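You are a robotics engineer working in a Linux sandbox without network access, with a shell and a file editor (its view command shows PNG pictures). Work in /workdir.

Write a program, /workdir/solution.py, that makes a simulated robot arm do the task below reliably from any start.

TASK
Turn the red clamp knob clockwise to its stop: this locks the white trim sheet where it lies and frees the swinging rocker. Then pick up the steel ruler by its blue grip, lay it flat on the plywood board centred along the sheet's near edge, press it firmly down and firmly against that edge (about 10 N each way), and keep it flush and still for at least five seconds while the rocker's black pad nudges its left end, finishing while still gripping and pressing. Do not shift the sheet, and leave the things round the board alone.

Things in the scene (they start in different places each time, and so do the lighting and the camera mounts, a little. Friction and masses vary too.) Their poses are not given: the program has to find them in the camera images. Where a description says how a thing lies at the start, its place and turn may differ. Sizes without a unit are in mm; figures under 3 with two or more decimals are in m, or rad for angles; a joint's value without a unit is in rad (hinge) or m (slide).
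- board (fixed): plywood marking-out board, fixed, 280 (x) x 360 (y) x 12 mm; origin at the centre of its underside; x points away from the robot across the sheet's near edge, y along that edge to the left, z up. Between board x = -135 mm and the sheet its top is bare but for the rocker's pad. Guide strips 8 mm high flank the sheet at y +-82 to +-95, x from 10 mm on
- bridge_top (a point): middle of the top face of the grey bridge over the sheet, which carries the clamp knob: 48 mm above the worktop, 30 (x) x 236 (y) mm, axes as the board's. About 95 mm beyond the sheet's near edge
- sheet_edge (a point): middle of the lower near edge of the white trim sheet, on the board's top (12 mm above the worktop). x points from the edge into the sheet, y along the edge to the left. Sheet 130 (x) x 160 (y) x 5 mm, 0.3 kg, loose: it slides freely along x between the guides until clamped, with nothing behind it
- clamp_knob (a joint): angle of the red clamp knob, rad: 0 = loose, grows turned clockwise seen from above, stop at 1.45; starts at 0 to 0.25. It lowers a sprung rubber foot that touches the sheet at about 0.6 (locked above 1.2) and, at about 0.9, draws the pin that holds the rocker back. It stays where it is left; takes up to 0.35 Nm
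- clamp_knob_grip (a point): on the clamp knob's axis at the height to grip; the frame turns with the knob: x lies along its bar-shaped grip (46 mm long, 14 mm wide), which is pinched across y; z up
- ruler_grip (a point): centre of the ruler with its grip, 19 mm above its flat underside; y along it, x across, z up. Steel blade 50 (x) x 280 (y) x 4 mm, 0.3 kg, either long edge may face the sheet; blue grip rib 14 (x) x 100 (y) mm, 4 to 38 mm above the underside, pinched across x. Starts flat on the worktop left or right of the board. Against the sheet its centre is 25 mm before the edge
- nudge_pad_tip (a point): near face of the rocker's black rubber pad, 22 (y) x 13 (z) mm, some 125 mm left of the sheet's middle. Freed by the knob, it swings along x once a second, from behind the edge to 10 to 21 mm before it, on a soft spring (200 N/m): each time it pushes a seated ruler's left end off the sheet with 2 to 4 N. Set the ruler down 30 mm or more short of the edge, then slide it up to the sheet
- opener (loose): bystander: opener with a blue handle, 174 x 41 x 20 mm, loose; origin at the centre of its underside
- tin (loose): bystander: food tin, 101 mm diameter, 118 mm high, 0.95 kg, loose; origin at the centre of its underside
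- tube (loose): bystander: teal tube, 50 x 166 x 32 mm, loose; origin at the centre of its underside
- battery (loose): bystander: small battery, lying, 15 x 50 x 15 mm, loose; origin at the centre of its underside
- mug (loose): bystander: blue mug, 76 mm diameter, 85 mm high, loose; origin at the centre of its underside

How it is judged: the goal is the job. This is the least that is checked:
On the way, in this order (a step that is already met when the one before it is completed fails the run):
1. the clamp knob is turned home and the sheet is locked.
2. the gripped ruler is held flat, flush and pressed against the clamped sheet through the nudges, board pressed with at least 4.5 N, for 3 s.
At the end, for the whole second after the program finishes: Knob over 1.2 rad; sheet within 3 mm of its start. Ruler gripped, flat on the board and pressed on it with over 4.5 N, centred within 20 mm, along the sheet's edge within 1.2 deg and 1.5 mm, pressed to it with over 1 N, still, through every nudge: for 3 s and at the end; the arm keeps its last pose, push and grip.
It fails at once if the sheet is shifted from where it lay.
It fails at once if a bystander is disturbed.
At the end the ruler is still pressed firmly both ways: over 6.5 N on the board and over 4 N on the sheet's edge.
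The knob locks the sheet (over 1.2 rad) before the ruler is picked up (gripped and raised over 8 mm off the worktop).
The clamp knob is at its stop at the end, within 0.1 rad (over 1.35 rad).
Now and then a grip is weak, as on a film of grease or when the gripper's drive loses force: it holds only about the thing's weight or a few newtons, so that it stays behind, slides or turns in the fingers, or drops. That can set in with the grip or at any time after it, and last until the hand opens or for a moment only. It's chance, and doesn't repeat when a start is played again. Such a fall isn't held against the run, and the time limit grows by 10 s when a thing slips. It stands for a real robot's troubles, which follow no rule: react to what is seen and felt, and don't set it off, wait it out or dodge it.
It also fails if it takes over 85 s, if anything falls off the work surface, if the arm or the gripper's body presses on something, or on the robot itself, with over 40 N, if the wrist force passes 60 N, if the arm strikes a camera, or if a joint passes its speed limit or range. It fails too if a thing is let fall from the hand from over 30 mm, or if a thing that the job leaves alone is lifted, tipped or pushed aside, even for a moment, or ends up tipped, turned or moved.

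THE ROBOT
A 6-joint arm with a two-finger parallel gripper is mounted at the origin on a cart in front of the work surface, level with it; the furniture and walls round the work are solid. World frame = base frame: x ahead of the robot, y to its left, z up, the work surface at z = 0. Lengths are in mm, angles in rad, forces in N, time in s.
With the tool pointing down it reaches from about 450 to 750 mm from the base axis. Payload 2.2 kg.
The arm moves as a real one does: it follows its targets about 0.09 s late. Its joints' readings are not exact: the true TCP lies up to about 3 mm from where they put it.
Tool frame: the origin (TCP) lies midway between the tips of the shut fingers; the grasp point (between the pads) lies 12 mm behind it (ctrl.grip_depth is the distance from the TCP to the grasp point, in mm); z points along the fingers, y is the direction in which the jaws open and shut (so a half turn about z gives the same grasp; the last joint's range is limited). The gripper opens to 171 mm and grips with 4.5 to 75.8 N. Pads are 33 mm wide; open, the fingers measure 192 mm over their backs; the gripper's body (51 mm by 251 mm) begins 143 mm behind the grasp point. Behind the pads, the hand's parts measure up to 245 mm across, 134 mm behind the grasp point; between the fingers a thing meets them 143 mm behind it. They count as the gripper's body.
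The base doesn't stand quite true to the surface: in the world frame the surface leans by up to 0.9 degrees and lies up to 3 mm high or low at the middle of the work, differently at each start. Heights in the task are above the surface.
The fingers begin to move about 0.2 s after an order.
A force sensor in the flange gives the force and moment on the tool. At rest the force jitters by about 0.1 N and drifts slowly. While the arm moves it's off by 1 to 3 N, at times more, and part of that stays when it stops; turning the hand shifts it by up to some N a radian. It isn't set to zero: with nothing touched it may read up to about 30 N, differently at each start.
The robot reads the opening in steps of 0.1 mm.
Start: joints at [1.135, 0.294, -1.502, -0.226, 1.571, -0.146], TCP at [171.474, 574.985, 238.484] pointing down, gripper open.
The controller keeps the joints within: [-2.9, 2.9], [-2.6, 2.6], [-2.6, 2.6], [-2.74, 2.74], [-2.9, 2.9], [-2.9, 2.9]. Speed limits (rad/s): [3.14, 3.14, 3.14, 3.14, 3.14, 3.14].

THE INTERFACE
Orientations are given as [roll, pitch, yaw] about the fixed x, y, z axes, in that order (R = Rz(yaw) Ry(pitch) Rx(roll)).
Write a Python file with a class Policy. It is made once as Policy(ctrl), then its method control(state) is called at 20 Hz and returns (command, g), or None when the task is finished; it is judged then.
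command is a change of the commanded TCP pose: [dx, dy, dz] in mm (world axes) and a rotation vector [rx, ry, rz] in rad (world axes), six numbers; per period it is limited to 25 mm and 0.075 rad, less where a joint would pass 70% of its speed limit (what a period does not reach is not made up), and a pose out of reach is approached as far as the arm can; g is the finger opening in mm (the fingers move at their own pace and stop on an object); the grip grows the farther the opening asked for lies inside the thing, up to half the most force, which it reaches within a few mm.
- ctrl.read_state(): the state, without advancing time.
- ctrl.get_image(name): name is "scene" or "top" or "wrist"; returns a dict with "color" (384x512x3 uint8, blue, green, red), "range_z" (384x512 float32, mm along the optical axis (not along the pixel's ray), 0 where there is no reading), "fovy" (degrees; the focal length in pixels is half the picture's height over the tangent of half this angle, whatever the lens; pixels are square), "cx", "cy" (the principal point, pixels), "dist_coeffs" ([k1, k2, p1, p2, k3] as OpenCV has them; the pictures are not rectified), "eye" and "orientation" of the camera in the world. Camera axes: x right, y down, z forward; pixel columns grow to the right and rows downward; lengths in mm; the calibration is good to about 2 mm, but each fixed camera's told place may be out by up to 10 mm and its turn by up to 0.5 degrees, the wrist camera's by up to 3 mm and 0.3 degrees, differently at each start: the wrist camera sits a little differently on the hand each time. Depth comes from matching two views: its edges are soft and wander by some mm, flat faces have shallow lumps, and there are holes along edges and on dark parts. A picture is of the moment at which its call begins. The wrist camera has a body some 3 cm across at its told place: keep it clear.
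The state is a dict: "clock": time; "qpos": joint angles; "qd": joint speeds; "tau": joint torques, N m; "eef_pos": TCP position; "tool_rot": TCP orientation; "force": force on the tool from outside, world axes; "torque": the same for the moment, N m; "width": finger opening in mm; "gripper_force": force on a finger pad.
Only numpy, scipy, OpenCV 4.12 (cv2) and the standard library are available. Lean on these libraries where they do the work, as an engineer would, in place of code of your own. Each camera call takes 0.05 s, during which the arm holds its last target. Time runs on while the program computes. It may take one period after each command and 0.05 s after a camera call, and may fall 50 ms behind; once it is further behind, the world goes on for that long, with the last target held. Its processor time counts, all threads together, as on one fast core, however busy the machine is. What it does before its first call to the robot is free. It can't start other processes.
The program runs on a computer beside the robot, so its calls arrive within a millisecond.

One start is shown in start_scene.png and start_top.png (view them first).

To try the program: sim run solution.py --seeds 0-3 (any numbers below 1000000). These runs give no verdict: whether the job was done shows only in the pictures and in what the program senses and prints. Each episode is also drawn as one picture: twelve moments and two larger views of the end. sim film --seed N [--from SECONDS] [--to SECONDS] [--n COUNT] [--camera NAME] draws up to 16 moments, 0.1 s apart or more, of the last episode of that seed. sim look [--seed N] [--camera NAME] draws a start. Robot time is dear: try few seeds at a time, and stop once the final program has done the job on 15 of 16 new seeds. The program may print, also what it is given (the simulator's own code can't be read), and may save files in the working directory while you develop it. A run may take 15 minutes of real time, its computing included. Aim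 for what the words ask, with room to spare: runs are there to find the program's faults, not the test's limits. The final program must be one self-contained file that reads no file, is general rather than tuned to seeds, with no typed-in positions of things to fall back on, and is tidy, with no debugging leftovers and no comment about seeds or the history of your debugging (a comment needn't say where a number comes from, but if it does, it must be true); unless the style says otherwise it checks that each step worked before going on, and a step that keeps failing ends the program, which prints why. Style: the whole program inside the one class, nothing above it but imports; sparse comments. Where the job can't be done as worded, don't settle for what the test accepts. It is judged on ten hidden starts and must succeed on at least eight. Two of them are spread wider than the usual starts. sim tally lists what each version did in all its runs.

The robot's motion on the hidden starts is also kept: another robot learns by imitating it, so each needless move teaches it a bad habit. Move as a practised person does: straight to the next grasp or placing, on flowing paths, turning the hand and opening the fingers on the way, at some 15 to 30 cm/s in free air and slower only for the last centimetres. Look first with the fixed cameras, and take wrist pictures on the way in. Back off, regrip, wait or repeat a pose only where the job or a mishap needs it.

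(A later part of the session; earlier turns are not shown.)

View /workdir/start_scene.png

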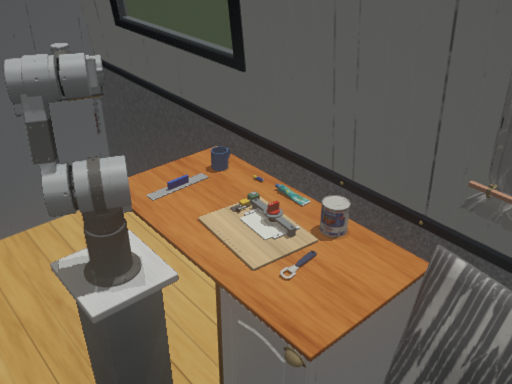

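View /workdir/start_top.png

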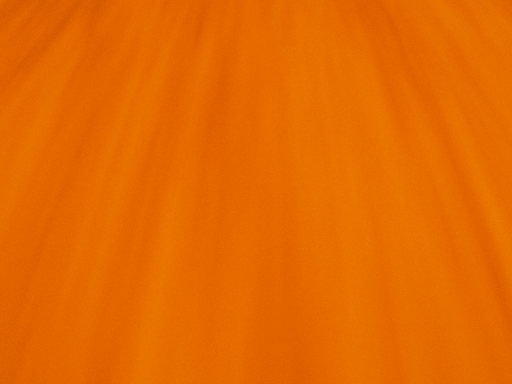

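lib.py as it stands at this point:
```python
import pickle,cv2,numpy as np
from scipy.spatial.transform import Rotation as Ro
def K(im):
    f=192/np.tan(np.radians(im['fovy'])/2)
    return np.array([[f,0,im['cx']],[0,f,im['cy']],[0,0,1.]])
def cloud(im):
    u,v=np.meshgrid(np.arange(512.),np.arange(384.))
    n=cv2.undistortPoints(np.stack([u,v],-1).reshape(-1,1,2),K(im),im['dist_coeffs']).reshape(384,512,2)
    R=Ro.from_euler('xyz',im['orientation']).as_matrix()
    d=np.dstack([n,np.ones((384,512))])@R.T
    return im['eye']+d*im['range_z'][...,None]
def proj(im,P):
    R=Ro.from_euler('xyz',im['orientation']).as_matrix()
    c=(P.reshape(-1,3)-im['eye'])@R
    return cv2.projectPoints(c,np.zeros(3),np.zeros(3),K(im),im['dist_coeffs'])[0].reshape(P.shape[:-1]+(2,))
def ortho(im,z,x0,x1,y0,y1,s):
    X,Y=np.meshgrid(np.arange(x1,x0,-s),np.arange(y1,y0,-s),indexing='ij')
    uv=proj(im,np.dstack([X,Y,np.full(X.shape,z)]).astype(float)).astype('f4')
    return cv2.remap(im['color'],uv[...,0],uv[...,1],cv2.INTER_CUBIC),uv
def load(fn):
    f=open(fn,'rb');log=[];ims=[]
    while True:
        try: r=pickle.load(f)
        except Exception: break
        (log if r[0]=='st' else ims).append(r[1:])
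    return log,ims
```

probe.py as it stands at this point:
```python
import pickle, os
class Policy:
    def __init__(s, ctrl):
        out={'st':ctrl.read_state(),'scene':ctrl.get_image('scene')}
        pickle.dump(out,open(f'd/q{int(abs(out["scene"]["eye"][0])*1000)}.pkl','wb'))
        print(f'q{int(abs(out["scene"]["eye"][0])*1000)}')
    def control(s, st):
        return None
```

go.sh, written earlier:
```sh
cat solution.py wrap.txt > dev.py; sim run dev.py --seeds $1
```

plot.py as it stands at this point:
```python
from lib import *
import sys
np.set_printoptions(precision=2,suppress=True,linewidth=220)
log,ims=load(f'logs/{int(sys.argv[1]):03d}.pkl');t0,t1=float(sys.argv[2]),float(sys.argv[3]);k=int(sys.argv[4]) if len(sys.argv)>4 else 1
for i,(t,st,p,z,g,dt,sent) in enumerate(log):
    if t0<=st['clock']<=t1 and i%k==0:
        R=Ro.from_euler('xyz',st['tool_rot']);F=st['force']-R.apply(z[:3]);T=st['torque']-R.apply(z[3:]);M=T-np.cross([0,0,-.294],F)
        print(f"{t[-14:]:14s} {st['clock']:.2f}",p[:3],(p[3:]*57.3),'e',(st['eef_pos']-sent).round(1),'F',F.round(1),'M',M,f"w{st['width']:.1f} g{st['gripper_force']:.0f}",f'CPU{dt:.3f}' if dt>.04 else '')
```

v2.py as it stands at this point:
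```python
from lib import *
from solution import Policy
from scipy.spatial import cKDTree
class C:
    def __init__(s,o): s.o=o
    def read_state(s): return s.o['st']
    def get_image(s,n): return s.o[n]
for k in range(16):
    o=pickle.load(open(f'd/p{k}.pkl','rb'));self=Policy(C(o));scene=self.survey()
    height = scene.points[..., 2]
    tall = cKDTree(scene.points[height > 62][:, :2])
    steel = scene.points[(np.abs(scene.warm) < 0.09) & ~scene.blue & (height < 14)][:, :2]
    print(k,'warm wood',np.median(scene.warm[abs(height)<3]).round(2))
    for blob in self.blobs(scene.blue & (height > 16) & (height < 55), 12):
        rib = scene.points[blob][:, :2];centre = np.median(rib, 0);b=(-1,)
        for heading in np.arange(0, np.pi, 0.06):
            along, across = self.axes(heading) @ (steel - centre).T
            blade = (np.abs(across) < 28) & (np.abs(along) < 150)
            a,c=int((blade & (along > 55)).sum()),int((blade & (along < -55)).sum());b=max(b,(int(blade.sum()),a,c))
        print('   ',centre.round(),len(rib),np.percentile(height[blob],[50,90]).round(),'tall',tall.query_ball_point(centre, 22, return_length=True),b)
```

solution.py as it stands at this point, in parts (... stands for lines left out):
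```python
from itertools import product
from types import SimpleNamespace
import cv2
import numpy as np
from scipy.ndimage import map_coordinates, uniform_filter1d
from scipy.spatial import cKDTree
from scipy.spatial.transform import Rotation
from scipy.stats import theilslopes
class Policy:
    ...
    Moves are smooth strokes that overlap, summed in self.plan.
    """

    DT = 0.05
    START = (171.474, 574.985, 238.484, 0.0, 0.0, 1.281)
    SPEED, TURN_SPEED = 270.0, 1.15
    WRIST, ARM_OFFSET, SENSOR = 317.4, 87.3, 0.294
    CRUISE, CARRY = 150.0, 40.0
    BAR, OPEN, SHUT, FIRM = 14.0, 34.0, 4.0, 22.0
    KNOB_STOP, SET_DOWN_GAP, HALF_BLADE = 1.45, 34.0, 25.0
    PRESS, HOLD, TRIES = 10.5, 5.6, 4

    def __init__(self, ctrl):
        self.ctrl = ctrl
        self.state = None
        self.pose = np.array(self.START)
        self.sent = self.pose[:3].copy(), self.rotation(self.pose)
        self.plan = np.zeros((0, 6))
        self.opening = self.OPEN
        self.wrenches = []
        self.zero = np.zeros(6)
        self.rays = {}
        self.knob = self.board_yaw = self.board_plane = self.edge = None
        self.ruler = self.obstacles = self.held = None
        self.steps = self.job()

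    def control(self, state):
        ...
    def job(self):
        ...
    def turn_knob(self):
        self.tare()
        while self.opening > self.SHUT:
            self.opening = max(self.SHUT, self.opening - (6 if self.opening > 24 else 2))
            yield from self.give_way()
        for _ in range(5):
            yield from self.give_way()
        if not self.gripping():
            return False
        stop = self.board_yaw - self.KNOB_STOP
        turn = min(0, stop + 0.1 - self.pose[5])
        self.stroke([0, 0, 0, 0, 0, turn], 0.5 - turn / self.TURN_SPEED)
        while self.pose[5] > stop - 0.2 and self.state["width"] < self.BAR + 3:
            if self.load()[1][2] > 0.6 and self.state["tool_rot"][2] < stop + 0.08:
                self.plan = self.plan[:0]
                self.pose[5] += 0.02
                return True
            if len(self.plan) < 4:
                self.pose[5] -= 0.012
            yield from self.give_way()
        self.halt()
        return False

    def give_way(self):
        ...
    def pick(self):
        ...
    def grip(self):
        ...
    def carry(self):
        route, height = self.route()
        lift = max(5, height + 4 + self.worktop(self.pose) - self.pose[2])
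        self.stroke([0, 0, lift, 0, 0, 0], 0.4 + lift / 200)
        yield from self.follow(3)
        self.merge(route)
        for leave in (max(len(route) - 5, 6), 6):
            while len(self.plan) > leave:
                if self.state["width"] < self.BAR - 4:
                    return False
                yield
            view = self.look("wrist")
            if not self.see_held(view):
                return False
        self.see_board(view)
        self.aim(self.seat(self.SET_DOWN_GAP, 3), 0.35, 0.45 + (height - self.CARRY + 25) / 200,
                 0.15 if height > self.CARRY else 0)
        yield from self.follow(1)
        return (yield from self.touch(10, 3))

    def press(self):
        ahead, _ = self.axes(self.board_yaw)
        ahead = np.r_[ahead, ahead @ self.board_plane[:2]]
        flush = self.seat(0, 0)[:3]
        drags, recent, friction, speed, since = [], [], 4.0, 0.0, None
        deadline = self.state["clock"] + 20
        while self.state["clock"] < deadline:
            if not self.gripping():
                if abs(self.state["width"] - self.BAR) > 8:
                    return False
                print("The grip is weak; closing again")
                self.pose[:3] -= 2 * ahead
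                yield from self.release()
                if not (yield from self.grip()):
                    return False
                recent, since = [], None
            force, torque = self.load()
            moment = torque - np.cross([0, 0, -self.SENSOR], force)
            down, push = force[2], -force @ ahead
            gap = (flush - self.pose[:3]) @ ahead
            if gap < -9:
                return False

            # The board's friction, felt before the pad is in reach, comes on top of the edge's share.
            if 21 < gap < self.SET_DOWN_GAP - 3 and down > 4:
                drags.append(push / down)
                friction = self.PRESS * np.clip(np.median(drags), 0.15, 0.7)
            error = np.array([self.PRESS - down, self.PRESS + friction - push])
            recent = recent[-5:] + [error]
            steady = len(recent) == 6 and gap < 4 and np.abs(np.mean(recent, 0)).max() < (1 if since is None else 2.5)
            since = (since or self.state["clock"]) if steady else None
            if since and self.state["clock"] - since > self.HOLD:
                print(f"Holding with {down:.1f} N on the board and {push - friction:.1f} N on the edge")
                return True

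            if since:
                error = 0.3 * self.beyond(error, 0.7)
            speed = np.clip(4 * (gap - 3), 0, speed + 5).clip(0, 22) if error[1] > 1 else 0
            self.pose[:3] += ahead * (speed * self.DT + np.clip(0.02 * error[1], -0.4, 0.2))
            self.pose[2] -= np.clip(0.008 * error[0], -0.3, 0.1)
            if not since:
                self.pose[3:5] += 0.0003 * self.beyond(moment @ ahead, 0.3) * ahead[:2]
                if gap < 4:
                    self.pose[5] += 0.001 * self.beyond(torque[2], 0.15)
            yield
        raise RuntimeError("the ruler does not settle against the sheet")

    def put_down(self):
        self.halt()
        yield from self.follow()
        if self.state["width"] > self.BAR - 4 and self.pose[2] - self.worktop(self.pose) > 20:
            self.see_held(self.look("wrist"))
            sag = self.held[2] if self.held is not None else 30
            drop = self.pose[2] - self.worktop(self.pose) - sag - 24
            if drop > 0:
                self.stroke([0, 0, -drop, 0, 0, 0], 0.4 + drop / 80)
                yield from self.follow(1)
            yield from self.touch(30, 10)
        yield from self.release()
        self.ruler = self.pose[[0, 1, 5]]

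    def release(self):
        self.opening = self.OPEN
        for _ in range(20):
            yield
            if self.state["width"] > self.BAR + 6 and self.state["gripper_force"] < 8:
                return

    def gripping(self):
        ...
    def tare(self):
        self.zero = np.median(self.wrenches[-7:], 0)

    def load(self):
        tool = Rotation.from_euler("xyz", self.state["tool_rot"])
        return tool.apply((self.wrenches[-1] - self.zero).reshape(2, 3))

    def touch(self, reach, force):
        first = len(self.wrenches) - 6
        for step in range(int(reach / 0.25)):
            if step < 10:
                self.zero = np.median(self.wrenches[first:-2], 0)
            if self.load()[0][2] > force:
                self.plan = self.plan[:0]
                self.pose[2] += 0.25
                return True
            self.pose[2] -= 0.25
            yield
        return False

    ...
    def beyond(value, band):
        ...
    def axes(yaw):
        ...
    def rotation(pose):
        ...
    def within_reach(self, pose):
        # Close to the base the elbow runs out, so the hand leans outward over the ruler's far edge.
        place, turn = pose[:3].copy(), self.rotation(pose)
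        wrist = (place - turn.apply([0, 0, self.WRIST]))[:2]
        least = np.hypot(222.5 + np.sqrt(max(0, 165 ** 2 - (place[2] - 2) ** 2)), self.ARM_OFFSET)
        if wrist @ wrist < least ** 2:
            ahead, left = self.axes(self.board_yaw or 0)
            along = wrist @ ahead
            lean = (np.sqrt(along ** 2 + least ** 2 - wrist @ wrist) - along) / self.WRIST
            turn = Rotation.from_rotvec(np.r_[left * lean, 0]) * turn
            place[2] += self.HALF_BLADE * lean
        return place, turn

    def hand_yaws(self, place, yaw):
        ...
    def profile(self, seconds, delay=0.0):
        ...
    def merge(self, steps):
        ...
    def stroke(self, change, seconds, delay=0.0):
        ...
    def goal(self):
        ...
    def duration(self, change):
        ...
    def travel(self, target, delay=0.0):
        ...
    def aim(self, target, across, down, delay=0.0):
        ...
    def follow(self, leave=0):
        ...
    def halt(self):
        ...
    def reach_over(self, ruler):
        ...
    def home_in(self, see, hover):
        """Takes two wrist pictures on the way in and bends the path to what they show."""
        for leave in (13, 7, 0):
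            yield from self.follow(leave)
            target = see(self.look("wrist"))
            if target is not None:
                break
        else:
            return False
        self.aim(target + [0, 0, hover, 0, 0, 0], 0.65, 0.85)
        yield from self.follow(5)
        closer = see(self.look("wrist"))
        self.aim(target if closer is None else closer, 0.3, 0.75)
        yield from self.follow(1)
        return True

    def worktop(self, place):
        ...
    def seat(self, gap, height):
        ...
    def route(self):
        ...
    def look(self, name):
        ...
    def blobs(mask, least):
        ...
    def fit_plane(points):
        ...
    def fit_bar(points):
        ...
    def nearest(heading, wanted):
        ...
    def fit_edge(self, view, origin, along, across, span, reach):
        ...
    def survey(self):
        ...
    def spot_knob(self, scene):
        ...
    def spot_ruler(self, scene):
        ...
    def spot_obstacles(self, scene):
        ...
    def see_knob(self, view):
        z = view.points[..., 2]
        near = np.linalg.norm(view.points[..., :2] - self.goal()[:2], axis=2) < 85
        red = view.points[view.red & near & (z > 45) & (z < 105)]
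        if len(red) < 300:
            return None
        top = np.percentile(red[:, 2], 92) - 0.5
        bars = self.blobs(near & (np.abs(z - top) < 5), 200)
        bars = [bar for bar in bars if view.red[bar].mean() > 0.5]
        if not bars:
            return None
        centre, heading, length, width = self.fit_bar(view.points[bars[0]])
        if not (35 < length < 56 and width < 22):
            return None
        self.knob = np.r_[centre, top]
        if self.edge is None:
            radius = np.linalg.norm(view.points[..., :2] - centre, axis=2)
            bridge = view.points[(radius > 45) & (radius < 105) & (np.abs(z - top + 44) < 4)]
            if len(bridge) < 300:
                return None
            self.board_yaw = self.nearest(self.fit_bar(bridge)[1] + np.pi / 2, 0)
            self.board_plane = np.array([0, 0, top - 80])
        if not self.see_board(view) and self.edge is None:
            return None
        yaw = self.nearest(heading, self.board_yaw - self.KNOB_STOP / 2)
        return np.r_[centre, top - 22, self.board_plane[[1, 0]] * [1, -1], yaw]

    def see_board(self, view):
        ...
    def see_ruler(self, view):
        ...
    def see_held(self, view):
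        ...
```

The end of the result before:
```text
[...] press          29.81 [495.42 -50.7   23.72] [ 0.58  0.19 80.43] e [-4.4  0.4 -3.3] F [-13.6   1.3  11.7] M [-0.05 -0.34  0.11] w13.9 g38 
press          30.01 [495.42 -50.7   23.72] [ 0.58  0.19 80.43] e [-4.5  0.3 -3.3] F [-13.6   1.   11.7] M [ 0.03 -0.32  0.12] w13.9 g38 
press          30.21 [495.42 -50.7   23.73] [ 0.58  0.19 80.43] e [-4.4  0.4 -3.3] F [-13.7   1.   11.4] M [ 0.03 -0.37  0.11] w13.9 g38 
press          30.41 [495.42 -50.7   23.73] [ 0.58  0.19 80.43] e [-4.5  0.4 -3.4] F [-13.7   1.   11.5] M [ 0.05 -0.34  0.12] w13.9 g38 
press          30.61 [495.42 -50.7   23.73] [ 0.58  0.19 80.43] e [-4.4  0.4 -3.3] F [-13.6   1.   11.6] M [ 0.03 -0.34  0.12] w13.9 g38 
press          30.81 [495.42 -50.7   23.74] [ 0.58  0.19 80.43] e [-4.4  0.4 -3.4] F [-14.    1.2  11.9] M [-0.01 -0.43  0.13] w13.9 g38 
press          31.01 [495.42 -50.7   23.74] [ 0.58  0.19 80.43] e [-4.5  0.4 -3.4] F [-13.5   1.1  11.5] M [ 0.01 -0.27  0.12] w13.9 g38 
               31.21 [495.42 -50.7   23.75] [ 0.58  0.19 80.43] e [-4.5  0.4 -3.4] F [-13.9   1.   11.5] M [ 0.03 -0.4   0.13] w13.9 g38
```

```bash
cd /workdir; cat > j.py <<'E'
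from lib import *
import sys
from solution import Policy
from scipy.optimize import least_squares
np.set_printoptions(precision=2,suppress=True,linewidth=220)
def fk(q):
    a=q[1];b=a-q[2];c=b+q[3]
    Rb=Ro.from_euler('z',q[0]);Rw=Rb*Ro.from_euler('y',c-np.pi/2)*Ro.from_euler('x',S5*(q[4]-np.pi/2))
    W=Rb.apply([314.66*np.sin(a)+287.18*np.sin(b)+222.55*np.sin(c),87.3,314.66*np.cos(a)+287.18*np.cos(b)+222.55*np.cos(c)+319.05])
    return W+Rw.apply([0,0,-317.4]),Rw*Ro.from_euler('xz',[np.pi,-q[5]])
log,ims=load(f'logs/{int(sys.argv[1]):03d}.pkl')
for S5 in (1,-1):
    st=log[-1][1];e=np.abs(fk(st['qpos'])[0]-st['eef_pos']).max()
    if e<0.5: break
print(S5,e)
P=Policy(None)
for i,(t,st,p,z,g,dt,sent) in enumerate(log):
    if float(sys.argv[2])<=st['clock']<=float(sys.argv[3]) and i%int(sys.argv[4])==0:
        p=log[i-2][2];pl,R=P.within_reach(p)
        q=least_squares(lambda q:np.r_[fk(q)[0]-pl,300*(fk(q)[1]*R.inv()).as_rotvec()],st['qpos']).x
        R=Ro.from_euler('xyz',st['tool_rot']);F=st['force']-R.apply(z[:3])
        print(t[-10:],round(st['clock'],2),'dq mrad',1000*(st['qpos']-q),'tau',st['tau'],'F',F.round(1),'q3',st['qpos'][2].round(3))
E
python3 j.py 0 15.6 27 5;  python3 j.py 0 4.4 7.6 5
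```

```text
1 0.1765606307892611
rry/follow 15.61 dq mrad [-1.59 -4.24  2.18  8.45 -0.24 -0.68] tau [  0.99 -46.29  14.41  -8.03  -0.18   0.16] F [ 2.6 -1.8 -4. ] q3 -2.353
arry/touch 15.86 dq mrad [-0.99 -0.55  1.39  0.41 -0.23 -0.37] tau [  1.22 -30.51  13.21  -7.97  -0.07   0.16] F [-0.8 -0.2  0.5] q3 -2.355
arry/touch 16.11 dq mrad [-0.43 -1.05  0.56  0.79 -0.25 -0.35] tau [  1.27 -32.04  13.72  -8.29   0.03   0.17] F [-0.6 -0.2 -0.3] q3 -2.356
arry/touch 16.36 dq mrad [-0.32 -0.78  0.61  0.08 -0.68 -0.19] tau [  1.26 -31.23  13.06  -7.84   0.17   0.12] F [-1.2 -0.1  2.8] q3 -2.356
press 16.61 dq mrad [-0.4  -1.86 -2.69 -3.95 -0.87 -0.53] tau [  1.34 -26.97  17.71  -5.17   0.34   0.17] F [-2.8  0.4  8.7] q3 -2.352
press 16.86 dq mrad [-0.51 -2.17 -3.24 -4.66 -0.83 -0.61] tau [  1.26 -29.16  16.34  -5.18   0.34   0.16] F [-2.9  0.1 10.2] q3 -2.329
press 17.11 dq mrad [-0.5  -2.14 -3.24 -4.88 -0.88 -0.59] tau [  1.24 -29.49  16.47  -5.08   0.35   0.17] F [-3.5  0.4 11.7] q3 -2.305
press 17.36 dq mrad [-0.49 -2.11 -3.3  -5.01 -0.87 -0.56] tau [  1.23 -29.94  16.62  -5.02   0.35   0.17] F [-3.9 -0.3 11.2] q3 -2.281
press 17.61 dq mrad [-0.37 -2.1  -3.04 -4.77 -1.28 -2.  ] tau [  1.01 -30.88  16.23  -5.16   0.36   0.42] F [-7.   1.1 14.7] q3 -2.257
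press 17.86 dq mrad [-0.34 -0.96 -1.23 -3.93 -0.9  -0.53] tau [  1.27 -31.49  16.53  -5.07   0.36   0.16] F [-3.5  0.9 10.7] q3 -2.245
press 18.11 dq mrad [-0.31 -0.84 -0.92 -3.72 -0.87 -0.45] tau [  1.22 -31.24  16.89  -5.03   0.36   0.17] F [-3.2  0.4 11.4] q3 -2.241
press 18.36 dq mrad [-0.3  -0.94 -1.05 -3.62 -0.93 -0.67] tau [  1.14 -31.09  17.12  -5.09   0.36   0.2 ] F [-5.6  0.3 13.9] q3 -2.237
press 18.61 dq mrad [-0.04 -1.23 -1.76 -3.06 -1.62 -1.05] tau [  0.84 -31.79  18.37  -5.37   0.36   0.19] F [-12.9   0.8  22.3] q3 -2.235
press 18.86 dq mrad [-0.09  0.15 -1.49 -3.42 -1.64 -0.76] tau [  0.88 -36.65  18.09  -5.18   0.36   0.07] F [-11.2   0.9  20.6] q3 -2.234
press 19.11 dq mrad [-0.14  0.45 -1.78 -3.11 -1.56 -0.5 ] tau [  1.17 -37.47  18.37  -5.38   0.36   0.01] F [-10.5   0.3  18.7] q3 -2.233
press 19.36 dq mrad [-0.12  0.73 -2.02 -2.64 -1.67 -0.45] tau [  1.11 -37.93  18.78  -5.59   0.36  -0.01] F [-11.    0.4  16.5] q3 -2.232
press 19.61 dq mrad [-0.21  0.82 -2.34 -2.2  -1.76 -0.41] tau [  1.12 -38.23  19.16  -5.79   0.37  -0.03] F [-10.8   0.8  16.6] q3 -2.231
press 19.86 dq mrad [-0.24  0.98 -2.57 -1.82 -1.9  -0.35] tau [  1.14 -38.54  19.49  -5.98   0.38  -0.02] F [-10.9   0.7  16.7] q3 -2.23
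press 20.11 dq mrad [-0.17  1.11 -2.81 -1.46 -1.98 -0.43] tau [  1.14 -38.86  19.79  -6.16   0.4   -0.01] F [-11.1   0.6  16. ] q3 -2.229
press 20.36 dq mrad [-0.2   1.21 -3.03 -1.16 -2.05 -0.45] tau [  1.14 -39.14  20.08  -6.33   0.43   0.  ] F [-11.8   1.1  15.7] q3 -2.228
press 20.61 dq mrad [-0.2   1.23 -3.19 -0.92 -2.15 -0.39] tau [  1.16 -39.41  20.34  -6.47   0.44  -0.  ] F [-11.6   0.8  15.3] q3 -2.227
press 20.86 dq mrad [-0.23  1.35 -3.43 -0.62 -2.18 -0.43] tau [  1.16 -39.6   20.61  -6.63   0.46   0.02] F [-11.9   0.7  15.3] q3 -2.227
press 21.11 dq mrad [-0.23  1.43 -3.62 -0.35 -2.3  -0.53] tau [  1.17 -39.86  20.83  -6.76   0.48   0.05] F [-12.2   0.6  14.8] q3 -2.226
press 21.36 dq mrad [-0.26  1.56 -3.75 -0.13 -2.33 -0.5 ] tau [  1.18 -40.08  21.02  -6.88   0.47   0.06] F [-12.1   0.9  14.3] q3 -2.225
press 21.61 dq mrad [-0.27  1.65 -3.82  0.06 -2.41 -0.55] tau [  1.2  -40.31  21.2   -6.97   0.48   0.08] F [-12.4   1.   13.6] q3 -2.225
press 21.86 dq mrad [-0.28  1.71 -4.    0.26 -2.42 -0.61] tau [  1.19 -40.43  21.39  -7.08   0.5    0.1 ] F [-12.5   0.7  13.7] q3 -2.224
press 22.11 dq mrad [-0.25  1.74 -4.03  0.47 -2.47 -0.54] tau [  1.2  -40.58  21.57  -7.17   0.51   0.1 ] F [-12.6   1.1  13.5] q3 -2.224
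press 22.36 dq mrad [-0.24  1.79 -4.28  0.71 -2.51 -0.67] tau [  1.2  -40.72  21.72  -7.27   0.51   0.11] F [-12.9   1.4  13.6] q3 -2.223
press 22.61 dq mrad [-0.25  1.85 -4.31  0.84 -2.58 -0.65] tau [  1.21 -40.87  21.86  -7.35   0.53   0.13] F [-13.1   1.3  13.1] q3 -2.223
press 22.86 dq mrad [-0.26  1.92 -4.38  0.98 -2.62 -0.68] tau [  1.21 -41.04  21.97  -7.43   0.53   0.14] F [-12.6   1.3  12.7] q3 -2.223
press 23.11 dq mrad [-0.28  2.04 -4.48  1.09 -2.63 -0.66] tau [  1.23 -41.17  22.09  -7.48   0.54   0.16] F [-12.8   1.1  12.5] q3 -2.222
press 23.36 dq mrad [-0.27  2.01 -4.55  1.19 -2.63 -0.73] tau [  1.21 -41.23  22.21  -7.55   0.55   0.16] F [-13.    1.1  12.7] q3 -2.222
press 23.61 dq mrad [-0.24  2.1  -4.65  1.34 -2.66 -0.7 ] tau [  1.23 -41.36  22.31  -7.6    0.55   0.17] F [-13.1   1.2  12.2] q3 -2.222
press 23.86 dq mrad [-0.3   2.11 -4.73  1.45 -2.75 -0.74] tau [  1.23 -41.43  22.42  -7.66   0.55   0.18] F [-13.4   0.9  12.2] q3 -2.221
press 24.11 dq mrad [-0.29  2.16 -4.8   1.55 -2.73 -0.74] tau [  1.23 -41.51  22.49  -7.71   0.56   0.19] F [-13.2   1.2  12.3] q3 -2.221
press 24.36 dq mrad [-0.28  2.17 -4.81  1.62 -2.74 -0.72] tau [  1.23 -41.59  22.58  -7.77   0.56   0.19] F [-13.4   1.1  11.8] q3 -2.221
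press 24.61 dq mrad [-0.32  2.24 -4.91  1.78 -2.84 -0.77] tau [  1.25 -41.66  22.66  -7.81   0.56   0.2 ] F [-13.1   1.2  12. ] q3 -2.221
press 24.86 dq mrad [-0.31  2.23 -4.93  1.87 -2.83 -0.78] tau [  1.24 -41.75  22.72  -7.85   0.57   0.21] F [-13.1   1.1  11.7] q3 -2.22
press 25.11 dq mrad [-0.25  2.29 -4.94  1.86 -2.81 -0.77] tau [  1.27 -41.85  22.77  -7.87   0.57   0.22] F [-13.4   1.   11. ] q3 -2.22
press 25.36 dq mrad [-0.3   2.29 -4.98  1.9  -2.83 -0.83] tau [  1.32 -42.06  22.85  -7.9    0.57   0.22] F [-13.6   1.1  11.6] q3 -2.22
press 25.61 dq mrad [-0.35  2.34 -4.99  2.02 -2.84 -0.81] tau [  1.33 -42.    22.86  -7.93   0.58   0.23] F [-12.9   0.9  10.9] q3 -2.22
press 25.86 dq mrad [-0.27  2.32 -5.02  2.04 -2.85 -0.79] tau [  1.34 -41.9   22.88  -7.95   0.58   0.23] F [-13.4   1.2  11.2] q3 -2.22
press 26.11 dq mrad [-0.32  2.28 -4.99  2.05 -2.79 -0.82] tau [  1.33 -41.89  22.88  -7.94   0.57   0.22] F [-13.1   0.9  11.4] q3 -2.22
press 26.36 dq mrad [-0.34  2.3  -5.04  2.02 -2.85 -0.85] tau [  1.34 -41.87  22.92  -7.93   0.57   0.23] F [-13.3   0.9  11.2] q3 -2.22
press 26.61 dq mrad [-0.32  2.31 -5.07  2.02 -2.81 -0.87] tau [  1.34 -41.87  22.94  -7.93   0.58   0.23] F [-13.1   0.7  11.2] q3 -2.22
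press 26.86 dq mrad [-0.33  2.3  -5.03  2.04 -2.77 -0.85] tau [  1.34 -41.85  22.97  -7.92   0.57   0.23] F [-13.4   1.   11.1] q3 -2.22
1 0.1765606307892611
_in/follow 4.41 dq mrad [ 0.28 -1.61  0.99  7.48 -0.06 -0.32] tau [ -1.94 -57.63  24.08  -7.27   0.21   0.16] F [  8.3  -0.3 -12.6] q3 -1.741
b/give_way 4.66 dq mrad [-0.09  0.42  0.81 -0.07  0.02 -0.28] tau [ -2.06 -52.66  21.8   -7.23   0.2    0.17] F [-0.8  0.1  0.9] q3 -1.744
b/give_way 4.91 dq mrad [-0.23  0.18  0.73 -0.03  0.04 -0.26] tau [ -2.07 -53.13  20.89  -7.07   0.21   0.16] F [-0.3  0.1  0.3] q3 -1.744
b/give_way 5.16 dq mrad [-0.65  0.05  0.73 -0.08 -1.07  0.46] tau [ -1.27 -52.76  20.67  -6.87   0.3    0.  ] F [-1.4 -0.6  1.4] q3 -1.744
b/give_way 5.41 dq mrad [-0.58  0.01  0.57 -0.25 -1.18 -1.71] tau [ -1.22 -52.54  20.46  -6.54   0.44   0.47] F [-0.6 -0.6  1.5] q3 -1.744
b/give_way 5.66 dq mrad [ -0.53   0.04   0.53  -0.23  -1.29 -21.58] tau [ -1.1  -52.21  20.42  -6.38   0.59   0.73] F [ 0.2 -0.5  1.6] q3 -1.744
b/give_way 5.91 dq mrad [ -0.49  -0.01   0.5   -0.26  -1.36 -34.8 ] tau [ -1.27 -52.16  20.46  -6.36   0.59   0.47] F [-0.3 -0.   1.9] q3 -1.744
b/give_way 6.16 dq mrad [ -0.38  -0.06   0.45  -0.23  -1.49 -35.26] tau [ -1.46 -52.11  20.51  -6.37   0.6    0.5 ] F [-1.2  1.2  2.3] q3 -1.744
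b/give_way 6.41 dq mrad [ -0.32  -0.1    0.41  -0.13  -1.62 -34.88] tau [ -1.64 -52.12  20.51  -6.35   0.59   0.39] F [-1.1  1.4  2.8] q3 -1.744
b/give_way 6.66 dq mrad [ -0.25  -0.08   0.48  -0.13  -1.68 -13.91] tau [ -1.85 -52.1   20.5   -6.45   0.59   0.51] F [0.3 2.3 2.9] q3 -1.744
b/give_way 6.91 dq mrad [-0.28 -0.08  0.49 -0.06 -1.53 -8.09] tau [ -1.69 -51.54  20.36  -6.32   0.82   0.52] F [-0.5  2.3  3.2] q3 -1.744
release 7.16 dq mrad [ -0.22  -0.06   0.45  -0.19  -1.45 -11.48] tau [ -1.59 -50.52  20.34  -6.09   1.08   1.47] F [0.1 1.5 3.6] q3 -1.744
release 7.41 dq mrad [-0.36  0.2   0.29 -0.11  3.81  5.34] tau [ -1.03 -49.48  20.52  -5.77  -0.23  -0.19] F [1.6 3.3 1.2] q3 -1.744
```

```bash
cd /workdir; python3 - <<'E'
s=open('solution.py').read()
a=s.index("    def press(self)"); b=s.index("    def put_down")
s=s[:a]+'''    def press(self):
        axes = self.axes(self.board_yaw)
        ahead, left = np.c_[axes, axes @ self.board_plane[:2]]
        up = np.cross(ahead, left)
        flush = self.seat(0, 0)
        drags, errors, friction, speed, seated, since = [], [], 4.0, 0.0, False, None
        deadline = self.state["clock"] + 25
        while self.state["clock"] < deadline:
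            if not self.gripping():
                if abs(self.state["width"] - self.BAR) > 8:
                    return False
                print("The grip is weak; closing again")
                yield from self.ease_off()
                yield from self.release()
                if not (yield from self.grip()):
                    return False
                errors, speed, seated, since = [], 0.0, False, None
            force, torque = self.load()
            moment = torque - np.cross([0, 0, -self.SENSOR], force)
            down, push = force @ up, -force @ ahead
            gap = (flush[:3] - self.state["eef_pos"]) @ ahead
            if gap < -5:
                raise RuntimeError("the ruler meets no firm edge")

            # The board's friction, felt before the pad is in reach, comes on top of the edge's share.
            if 21 < gap < self.SET_DOWN_GAP - 3 and down > 4:
                drags.append(push / down)
                friction = self.PRESS * np.clip(np.median(drags), 0.15, 0.7)
            error = np.array([down - self.PRESS, push - self.PRESS - friction])
            seated = seated or gap < 0.8 or error[1] > -2
            errors = errors[-5:] + [error]
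            firm = len(errors) == 6 and gap < 3 and np.abs(np.mean(errors, 0)).max() < (2.5 if since else 1)
            since = (since or self.state["clock"]) if firm else None
            if since and self.state["clock"] - since > self.HOLD:
                print(f"Holding with {down:.1f} N on the board and {push - friction:.1f} N on the edge")
                return True

            error = 0.3 * self.beyond(error, 0.7) if since else error.clip(-6, 15)
            excess = np.r_[error[0] * up - seated * error[1] * ahead, 0, 0, 0]
            if not since:
                excess[:3] += self.beyond(force @ left, 1) * left
                excess[3:] = self.beyond(moment @ ahead, 0.3) * ahead + seated * self.beyond(moment[2], 0.15) * up
                roll = (Rotation.from_euler("xyz", self.state["tool_rot"]) * self.rotation(flush).inv()).as_rotvec()
                self.pose[3:5] -= 0.12 * (roll @ left - self.lean) * left[:2]
            self.pose += 0.15 * self.deflection(excess)
            if not seated:
                speed = min(speed + 6, 25, 3 + 4 * gap)
                self.pose[:3] += speed * self.DT * ahead
            yield
        raise RuntimeError("the ruler does not settle against the sheet")

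    def ease_off(self):
        for _ in range(6):
            self.pose += 0.2 * self.deflection(np.r_[self.load()[0] - [0, 0, 5], 0, 0, 0])
            yield

'''+s[b:]
s=s.replace('''    def touch(self, reach''','''    def deflection(self, wrench):
        """How far the joint servos give, as a change of pose, under this load at the fingertips."""
        q, tip, up = self.state["qpos"], self.state["eef_pos"], np.array([0, 0, 1])
        out, side = np.c_[self.axes(q[0]), [0, 0]]
        shoulder = 319 * up
        elbow = shoulder + 314.7 * (np.sin(q[1]) * out + np.cos(q[1]) * up)
        wrist = elbow + 287.2 * (np.sin(q[1] - q[2]) * out + np.cos(q[1] - q[2]) * up)
        joints = np.array([up, side, side, side, out, up])
        levers = tip - [shoulder, shoulder, elbow, wrist, tip + self.WRIST * up, tip]
        screws = np.c_[np.cross(joints, levers) / 1000, joints]
        return (screws @ wrench / self.JOINT_STIFFNESS) @ screws * [1000, 1000, 1000, 1, 1, 1]

    def touch(self, reach''')
s=s.replace("    CRUISE, CARRY","    JOINT_STIFFNESS = (1400, 3300, 1470, 505, 400, 400)\n    CRUISE, CARRY")
s=s.replace("        self.opening = self.OPEN\n        self.wrenches","        self.lean = 0.0\n        self.opening = self.OPEN\n        self.wrenches")
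s=s.replace('''        if wrist @ wrist < least ** 2:
''','''        self.lean = 0.0
        if wrist @ wrist < least ** 2:
''').replace("            lean = (np.sqrt","            self.lean = (np.sqrt").replace("left * lean, 0","left * self.lean, 0").replace("HALF_BLADE * lean","HALF_BLADE * self.lean")
s=s.replace('''                self.pose[5] += 0.02
''','''                self.pose[5] = self.state["tool_rot"][2]
''').replace("stop + 0.1 - self.pose[5]","stop + 0.06 - self.pose[5]").replace("self.pose[5] -= 0.012","self.pose[5] -= 0.008")
s=s.replace('''0.3, 0.75)
        yield from self.follow(1)
''','''0.3, 0.75)
        yield from self.follow(4)
''')
s=s.replace('''        first = len(self.wrenches) - 6
''','''        yield from self.follow(1)
        first = len(self.wrenches) - 6
''').replace('''        yield from self.follow(1)
        return (yield from self.touch(10, 3))''','''        return (yield from self.touch(10, 3))''').replace('''                yield from self.follow(1)
            yield from self.touch(30''','''            yield from self.touch(30''')
s=s.replace('''        yield from self.follow(3)
        self.merge(route)''','''        yield from self.follow(6 if height == self.CARRY else 3)
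        self.merge(route)''')
s=s.replace('''        z = view.points[..., 2]
        near = np.linalg.norm(view.points[..., :2] - self.goal()[:2], axis=2) < 85
''','''        x, y, z = cv2.split(view.points)
        near = cv2.magnitude(x - float(self.goal()[0]), y - float(self.goal()[1])) < 85
''').replace("radius = np.linalg.norm(view.points[..., :2] - centre, axis=2)","radius = cv2.magnitude(x - float(centre[0]), y - float(centre[1]))")
open('solution.py','w').write(s)
s=open('plot.py').read()
s=s.replace("(p[3:]*57.3),","(p[3:]*57.3),'act',(R*Ro.from_euler('xz',[np.pi,p[5]]).inv()).as_rotvec()[:2]*57.3,")
open('plot.py','w').write(s)
E
bash go.sh 5-6
```

```text
seed 5: ran (24.7 s)
  peaks (forces smoothed over 0.04 s; joint_speed as a share of its limit): {'wrist_N': 22.48, 'joint_speed': 0.38}
  printed:
    log 1
      board True [418.9  75.5] -0.0773 [1.20000e-03 1.39000e-02 1.22226e+01] d 99.1
    2.25 knob [517.716, 67.863, 71.423, 0.014, -0.001, -0.174]
      board True [419.6  73.6] -0.077 [2.50000e-03 1.39000e-02 1.16995e+01] d 100.8
    2.90 knob [520.158, 65.807, 71.389, 0.014, -0.002, -0.176]
    8.40 ruler None
    8.75 ruler [407.189, -357.012, 5.711, 0.01, -0.0, -2.066]
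    9.40 ruler [407.082, -357.5, 5.429, 0.01, -0.0, -2.063]
    route 42 [-46.27, 435.6, 0.0, 0.0, -0.0, 0.42] 40
    12.30 held True [-0.9542, 0.3238, 0.4009, 0.0011, 0.0038]
    13.90 held True [-1.1151, 0.213, 0.4091, 0.0008, 0.0033]
      board True [417.2  73.7] -0.0764 [2.70000e-03 1.10000e-02 1.14926e+01] d 103.2
    Holding with 11.0 N on the board and 10.8 N on the edge
seed 6: ran (26.1 s)
  peaks (forces smoothed over 0.04 s; joint_speed as a share of its limit): {'wrist_N': 30.52, 'joint_speed': 0.37}
  printed:
    log 1
      board True [ 413.7 -108.9] -0.0443 [-1.12000e-02  4.20000e-03  2.43437e+01] d 91.2
    2.80 knob [504.762, -112.942, 76.01, 0.004, 0.011, -0.282]
      board True [ 413.6 -110.3] -0.0451 [-1.03000e-02  4.60000e-03  2.43016e+01] d 93.1
    3.45 knob [506.637, -114.452, 76.317, 0.005, 0.01, -0.274]
    8.45 ruler [445.818, -441.8, 16.074, 0.002, 0.012, -2.233]
    9.10 ruler [442.883, -447.054, 15.82, 0.003, 0.011, -2.233]
    route 50 [-88.21, 339.46, 0.0, 0.0, -0.0, 0.62] 40
    12.50 held True [-0.3944, 0.2879, -2.3825, 0.0033, 0.0008]
    14.50 held True [-0.3925, 0.3585, -2.2552, 0.0012, 0.001]
      board True [ 414.6 -110.2] -0.0458 [-6.9000e-03  1.1000e-03  2.2366e+01] d 92.1
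    Holding with 10.9 N on the board and 10.5 N on the edge
seed 5 drawn, picture: /workdir/pics/film_21_5.png
seed 6 drawn, picture: /workdir/pics/film_21_6.png
2 run
```

```bash
cd /workdir; sed -i "s/n=len(\[f for f in os.listdir('logs')\]);/n=int(abs(ctrl.read_state()['force'][0])*1e6)%10000;/" wrap.txt; ls -la logs; python3 plot.py 1 13.8 20 2 | cut -c1-190
```

View /workdir/pics/film_21_6.png

```text
total 26548
drwxr-xr-x 2 agent agent     4096 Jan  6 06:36 .
drwxr-xr-x 5 agent agent     4096 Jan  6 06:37 ..
-rw-r--r-- 1 agent agent 12970009 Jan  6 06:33 000.pkl
-rw-r--r-- 1 agent agent 14204062 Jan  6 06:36 001.pkl
```

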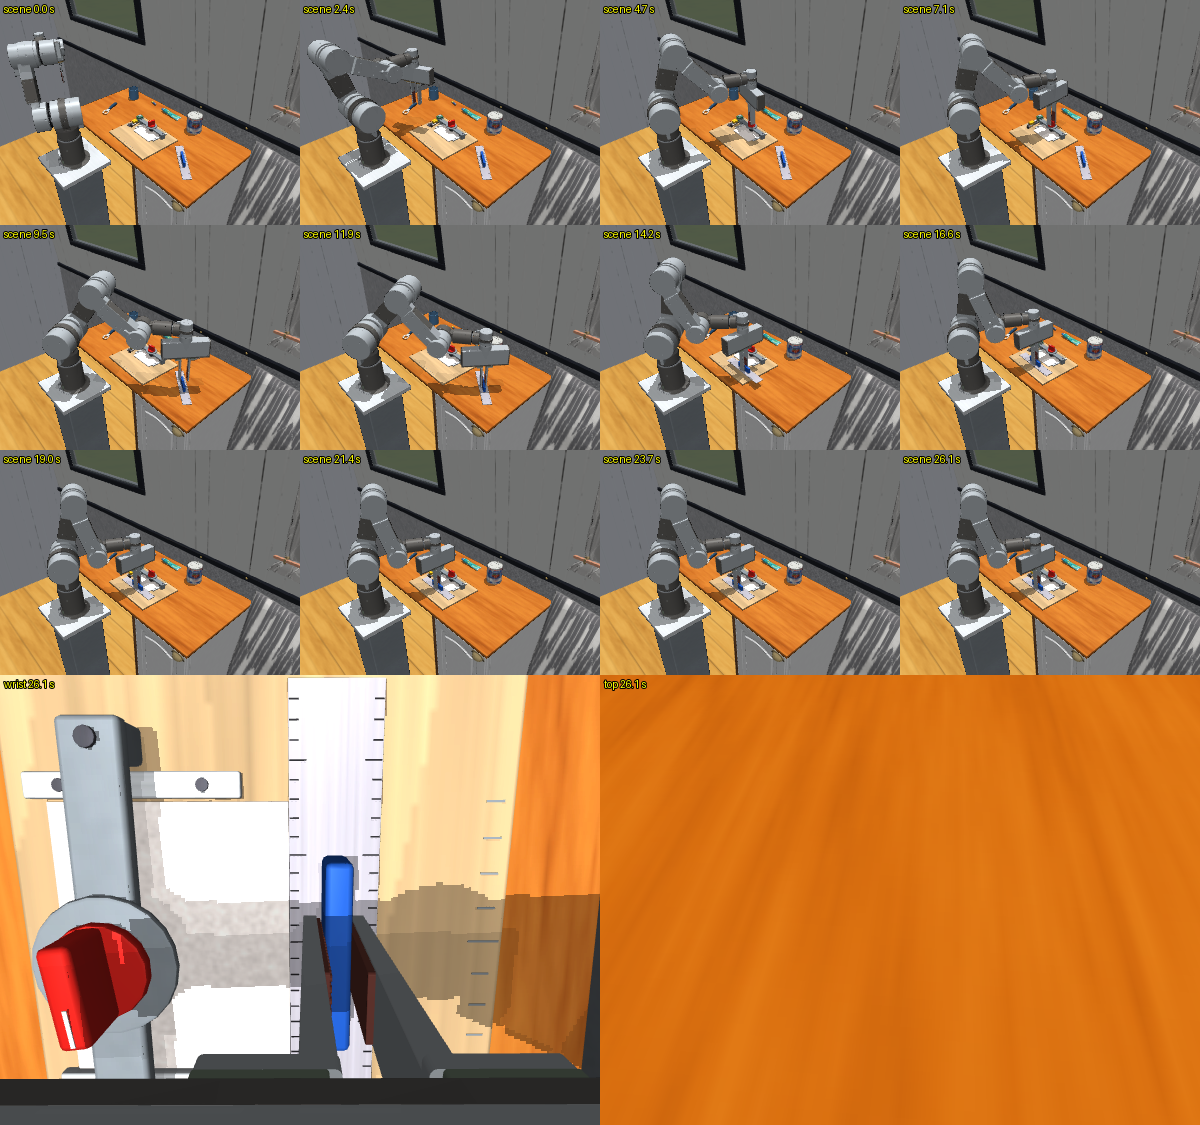

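```bash
cd /workdir; rm logs/001.pkl; sim run probe.py --seeds 16-63 | grep -E "seed|  q" | paste - - | awk '{print $2,$NF}' | tr -d : | while read s f; do mv d/$f.pkl d/p$s.pkl; done
cat > v3.py <<'E'
from lib import *
from solution import Policy
class C:
    def __init__(s,o): s.o=o
    def read_state(s): return s.o['st']
    def get_image(s,n): return s.o[n]
I=[];rs=[]
for k in range(16,64):
    o=pickle.load(open(f'd/p{k}.pkl','rb'));p=Policy(C(o))
    sc=p.survey();kn=p.spot_knob(sc)
    P=sc.points[(sc.points[...,2]>6)&(sc.points[...,2]<20)&(sc.warm>.06)&(sc.warm<.22)&(np.linalg.norm(sc.points[...,:2]-kn,axis=2)<290)]
    b=np.radians(cv2.minAreaRect(P[:,:2].astype('f4'))[2]);b=(b+np.pi/4)%(np.pi/2)-np.pi/4
    p.board_yaw=b;p.edge=kn-95*p.axes(b)[0];p.board_plane=np.array([0,0,12.])
    r=p.ruler=p.spot_ruler(sc);ob=p.obstacles=p.spot_obstacles(sc)
    ys=p.hand_yaws(r,r[2]);p.pose=np.r_[r[:2],4,0,0,ys[abs(ys+1.1).argmin()]];st,h=p.route()
    f=kn-120*p.axes(b)[0];rs.append(np.hypot(*f).round())
    print(k,kn.round(),round(b,2),'r',rs[-1],r.round(2),len(st),st.sum(0)[5].round(2),round(h))
    c,uv=ortho(o['scene'],5,200,900,-700,650,4.2)
    f=lambda q:(int((650-q[1])/4.2),int((900-q[0])/4.2))
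    for q in (p.pose+st.cumsum(0))[::6]:
        a=p.axes(q[5])[0]*140;cv2.line(c,f(q[:2]-a),f(q[:2]+a),(0,255,0),1)
    cv2.circle(c,f(kn),3,(255,255,0),1);cv2.putText(c,str(k),(3,160),0,.5,(255,255,255));I.append(c)
print(sorted(rs))
cv2.imwrite('a.png',np.vstack([np.hstack(I[i:i+6]) for i in range(0,48,6)]))
E
python3 v3.py
```

View /workdir/a.png

```text
16 [539. -51.] -0.29 r 424.0 [515.39 321.6    1.96] 51 -0.68 40
17 [ 623. -160.] -0.03 r 527.0 [532.55 326.06   2.53] 66 -0.98 40
18 [ 538. -140.] -0.07 r 438.0 [425.05 377.01   2.65] 64 1.99 40
19 [ 582. -111.] -0.06 r 474.0 [470.77 238.93   1.52] 51 -0.01 40
20 [579. -18.] -0.0 r 459.0 [ 425.97 -371.76    2.17] 36 -0.6 40
21 [ 582. -148.] -0.12 r 481.0 [ 405.9  -474.77    2.09] 36 -0.64 40
22 [ 519. -142.] 0.04 r 425.0 [500.41 218.38  -2.4 ] 42 0.87 40
23 [517. -44.] -0.24 r 401.0 [493.01 381.51   2.4 ] 57 -1.06 40
24 [547.  45.] -0.0 r 429.0 [ 425.98 -344.31    2.75] 39 -1.18 40
25 [ 526. -137.] 0.14 r 436.0 [ 494.28 -478.79    2.88] 35 -1.17 40
26 [ 497. -154.] -0.04 r 405.0 [517.13 332.13  -3.08] 51 1.47 40
27 [ 528. -162.] -0.05 r 437.0 [441.17 363.08   1.53] 49 -0.0 40
28 [558. -40.] -0.31 r 443.0 [476.48 365.17   1.77] 37 -0.5 40
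29 [ 585. -148.] -0.09 r 485.0 [567.49 237.84   2.48] 55 -1.0 40
30 [557.  32.] -0.02 r 439.0 [ 436.36 -352.06    1.08] 39 0.48 40
31 [ 516. -194.] 0.03 r 442.0 [558.1 333.    1.8] 52 -0.2 40
32 [517.   8.] -0.04 r 397.0 [ 525.8  -471.19   -2.87] 48 -1.88 40
33 [529.  64.] 0.09 r 413.0 [493.42 366.37   3.03] 58 1.77 40
34 [593. 114.] 0.04 r 486.0 [ 496.94 -315.08    1.91] 42 -0.3 40
35 [ 606. -143.] 0.15 r 513.0 [ 416.68 -542.05    2.92] 38 -1.2 40
36 [606. -18.] -0.04 r 487.0 [432.42 275.61  -2.51] 31 0.89 40
37 [585.  49.] 0.05 r 467.0 [ 375.29 -350.74    1.08] 39 0.54 40
38 [ 535. -184.] 0.05 r 457.0 [443.65 257.25   2.1 ] 61 -0.48 40
39 [620.  34.] -0.08 r 502.0 [ 430.85 -330.38    2.71] 38 -1.22 40
40 [610. -43.] -0.14 r 492.0 [ 418.23 -390.62    1.33] 37 0.1 40
41 [ 630. -110.] 0.1 r 525.0 [434.33 280.94  -2.97] 52 1.51 40
42 [572. -46.] 0.1 r 456.0 [ 398.33 -393.61    2.62] 35 -0.95 40
43 [ 610. -119.] -0.15 r 502.0 [ 483.11 -467.78    1.75] 38 -0.33 40
44 [545.  19.] 0.16 r 426.0 [ 520.29 -498.78    0.89] 48 0.84 40
45 [524. -94.] -0.1 r 413.0 [401.08 257.16   1.66] 50 -0.18 40
46 [595.  24.] 0.04 r 475.0 [ 422.85 -429.47    1.2 ] 43 0.42 40
47 [ 542. -136.] -0.09 r 441.0 [601.92 210.45   2.29] 51 -0.81 40
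48 [609.  57.] 0.07 r 491.0 [ 432.36 -419.77    0.96] 44 0.68 40
49 [556. 104.] 0.02 r 447.0 [467.09 375.1   -2.81] 46 1.26 40
50 [612.   2.] 0.15 r 494.0 [424.76 313.79   0.87] 35 0.85 40
51 [ 513. -175.] -0.16 r 425.0 [418.98 234.68   1.88] 39 -0.47 40
52 [614. -82.] -0.06 r 500.0 [398.45 276.59   1.35] 36 0.16 40
53 [599.  53.] 0.15 r 482.0 [ 490.63 -359.      2.22] 39 -0.49 40
54 [636. -91.] 0.03 r 525.0 [448.27 282.87  -2.53] 39 0.99 40
55 [606. 114.] -0.08 r 502.0 [ 552.45 -358.48    2.83] 47 -1.35 40
56 [545. -88.] -0.15 r 432.0 [ 540.27 -419.68    0.96] 49 0.46 40
57 [633.   1.] -0.02 r 513.0 [ 420.84 -363.81    1.68] 38 -0.14 40
58 [501.  99.] -0.08 r 396.0 [ 496.64 -342.77    1.4 ] 47 0.09 40
59 [609. -41.] -0.06 r 491.0 [398.3  296.34  -3.13] 36 1.49 40
60 [554.  -4.] 0.16 r 436.0 [588.05 320.01  -2.49] 56 1.08 40
61 [537. -29.] -0.21 r 420.0 [512.99 323.55   0.93] 36 0.43 40
62 [597. -66.] -0.06 r 481.0 [427.95 427.54  -3.01] 46 1.38 40
63 [530.  70.] -0.04 r 417.0 [ 477.39 -449.67    0.82] 50 0.7 40
[np.float64(396.0), np.float64(397.0), np.float64(401.0), np.float64(405.0), np.float64(413.0), np.float64(413.0), np.float64(417.0), np.float64(420.0), np.float64(424.0), np.float64(425.0), np.float64(425.0), np.float64(426.0), np.float64(429.0), np.float64(432.0), np.float64(436.0), np.float64(436.0), np.float64(437.0), np.float64(438.0), np.float64(439.0), np.float64(441.0), np.float64(442.0), np.float64(443.0), np.float64(447.0), np.float64(456.0), np.float64(457.0), np.float64(459.0), np.float64(467.0), np.float64(474.0), np.float64(475.0), np.float64(481.0), np.float64(481.0), np.float64(482.0), np.float64(485.0), np.float64(486.0), np.float64(487.0), np.float64(491.0), np.float64(491.0), np.float64(492.0), np.float64(494.0), np.float64(500.0), np.float64(502.0), np.float64(502.0), np.float64(502.0), np.float64(513.0), np.float64(513.0), np.float64(525.0), np.float64(525.0), np.float64(527.0)]
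```

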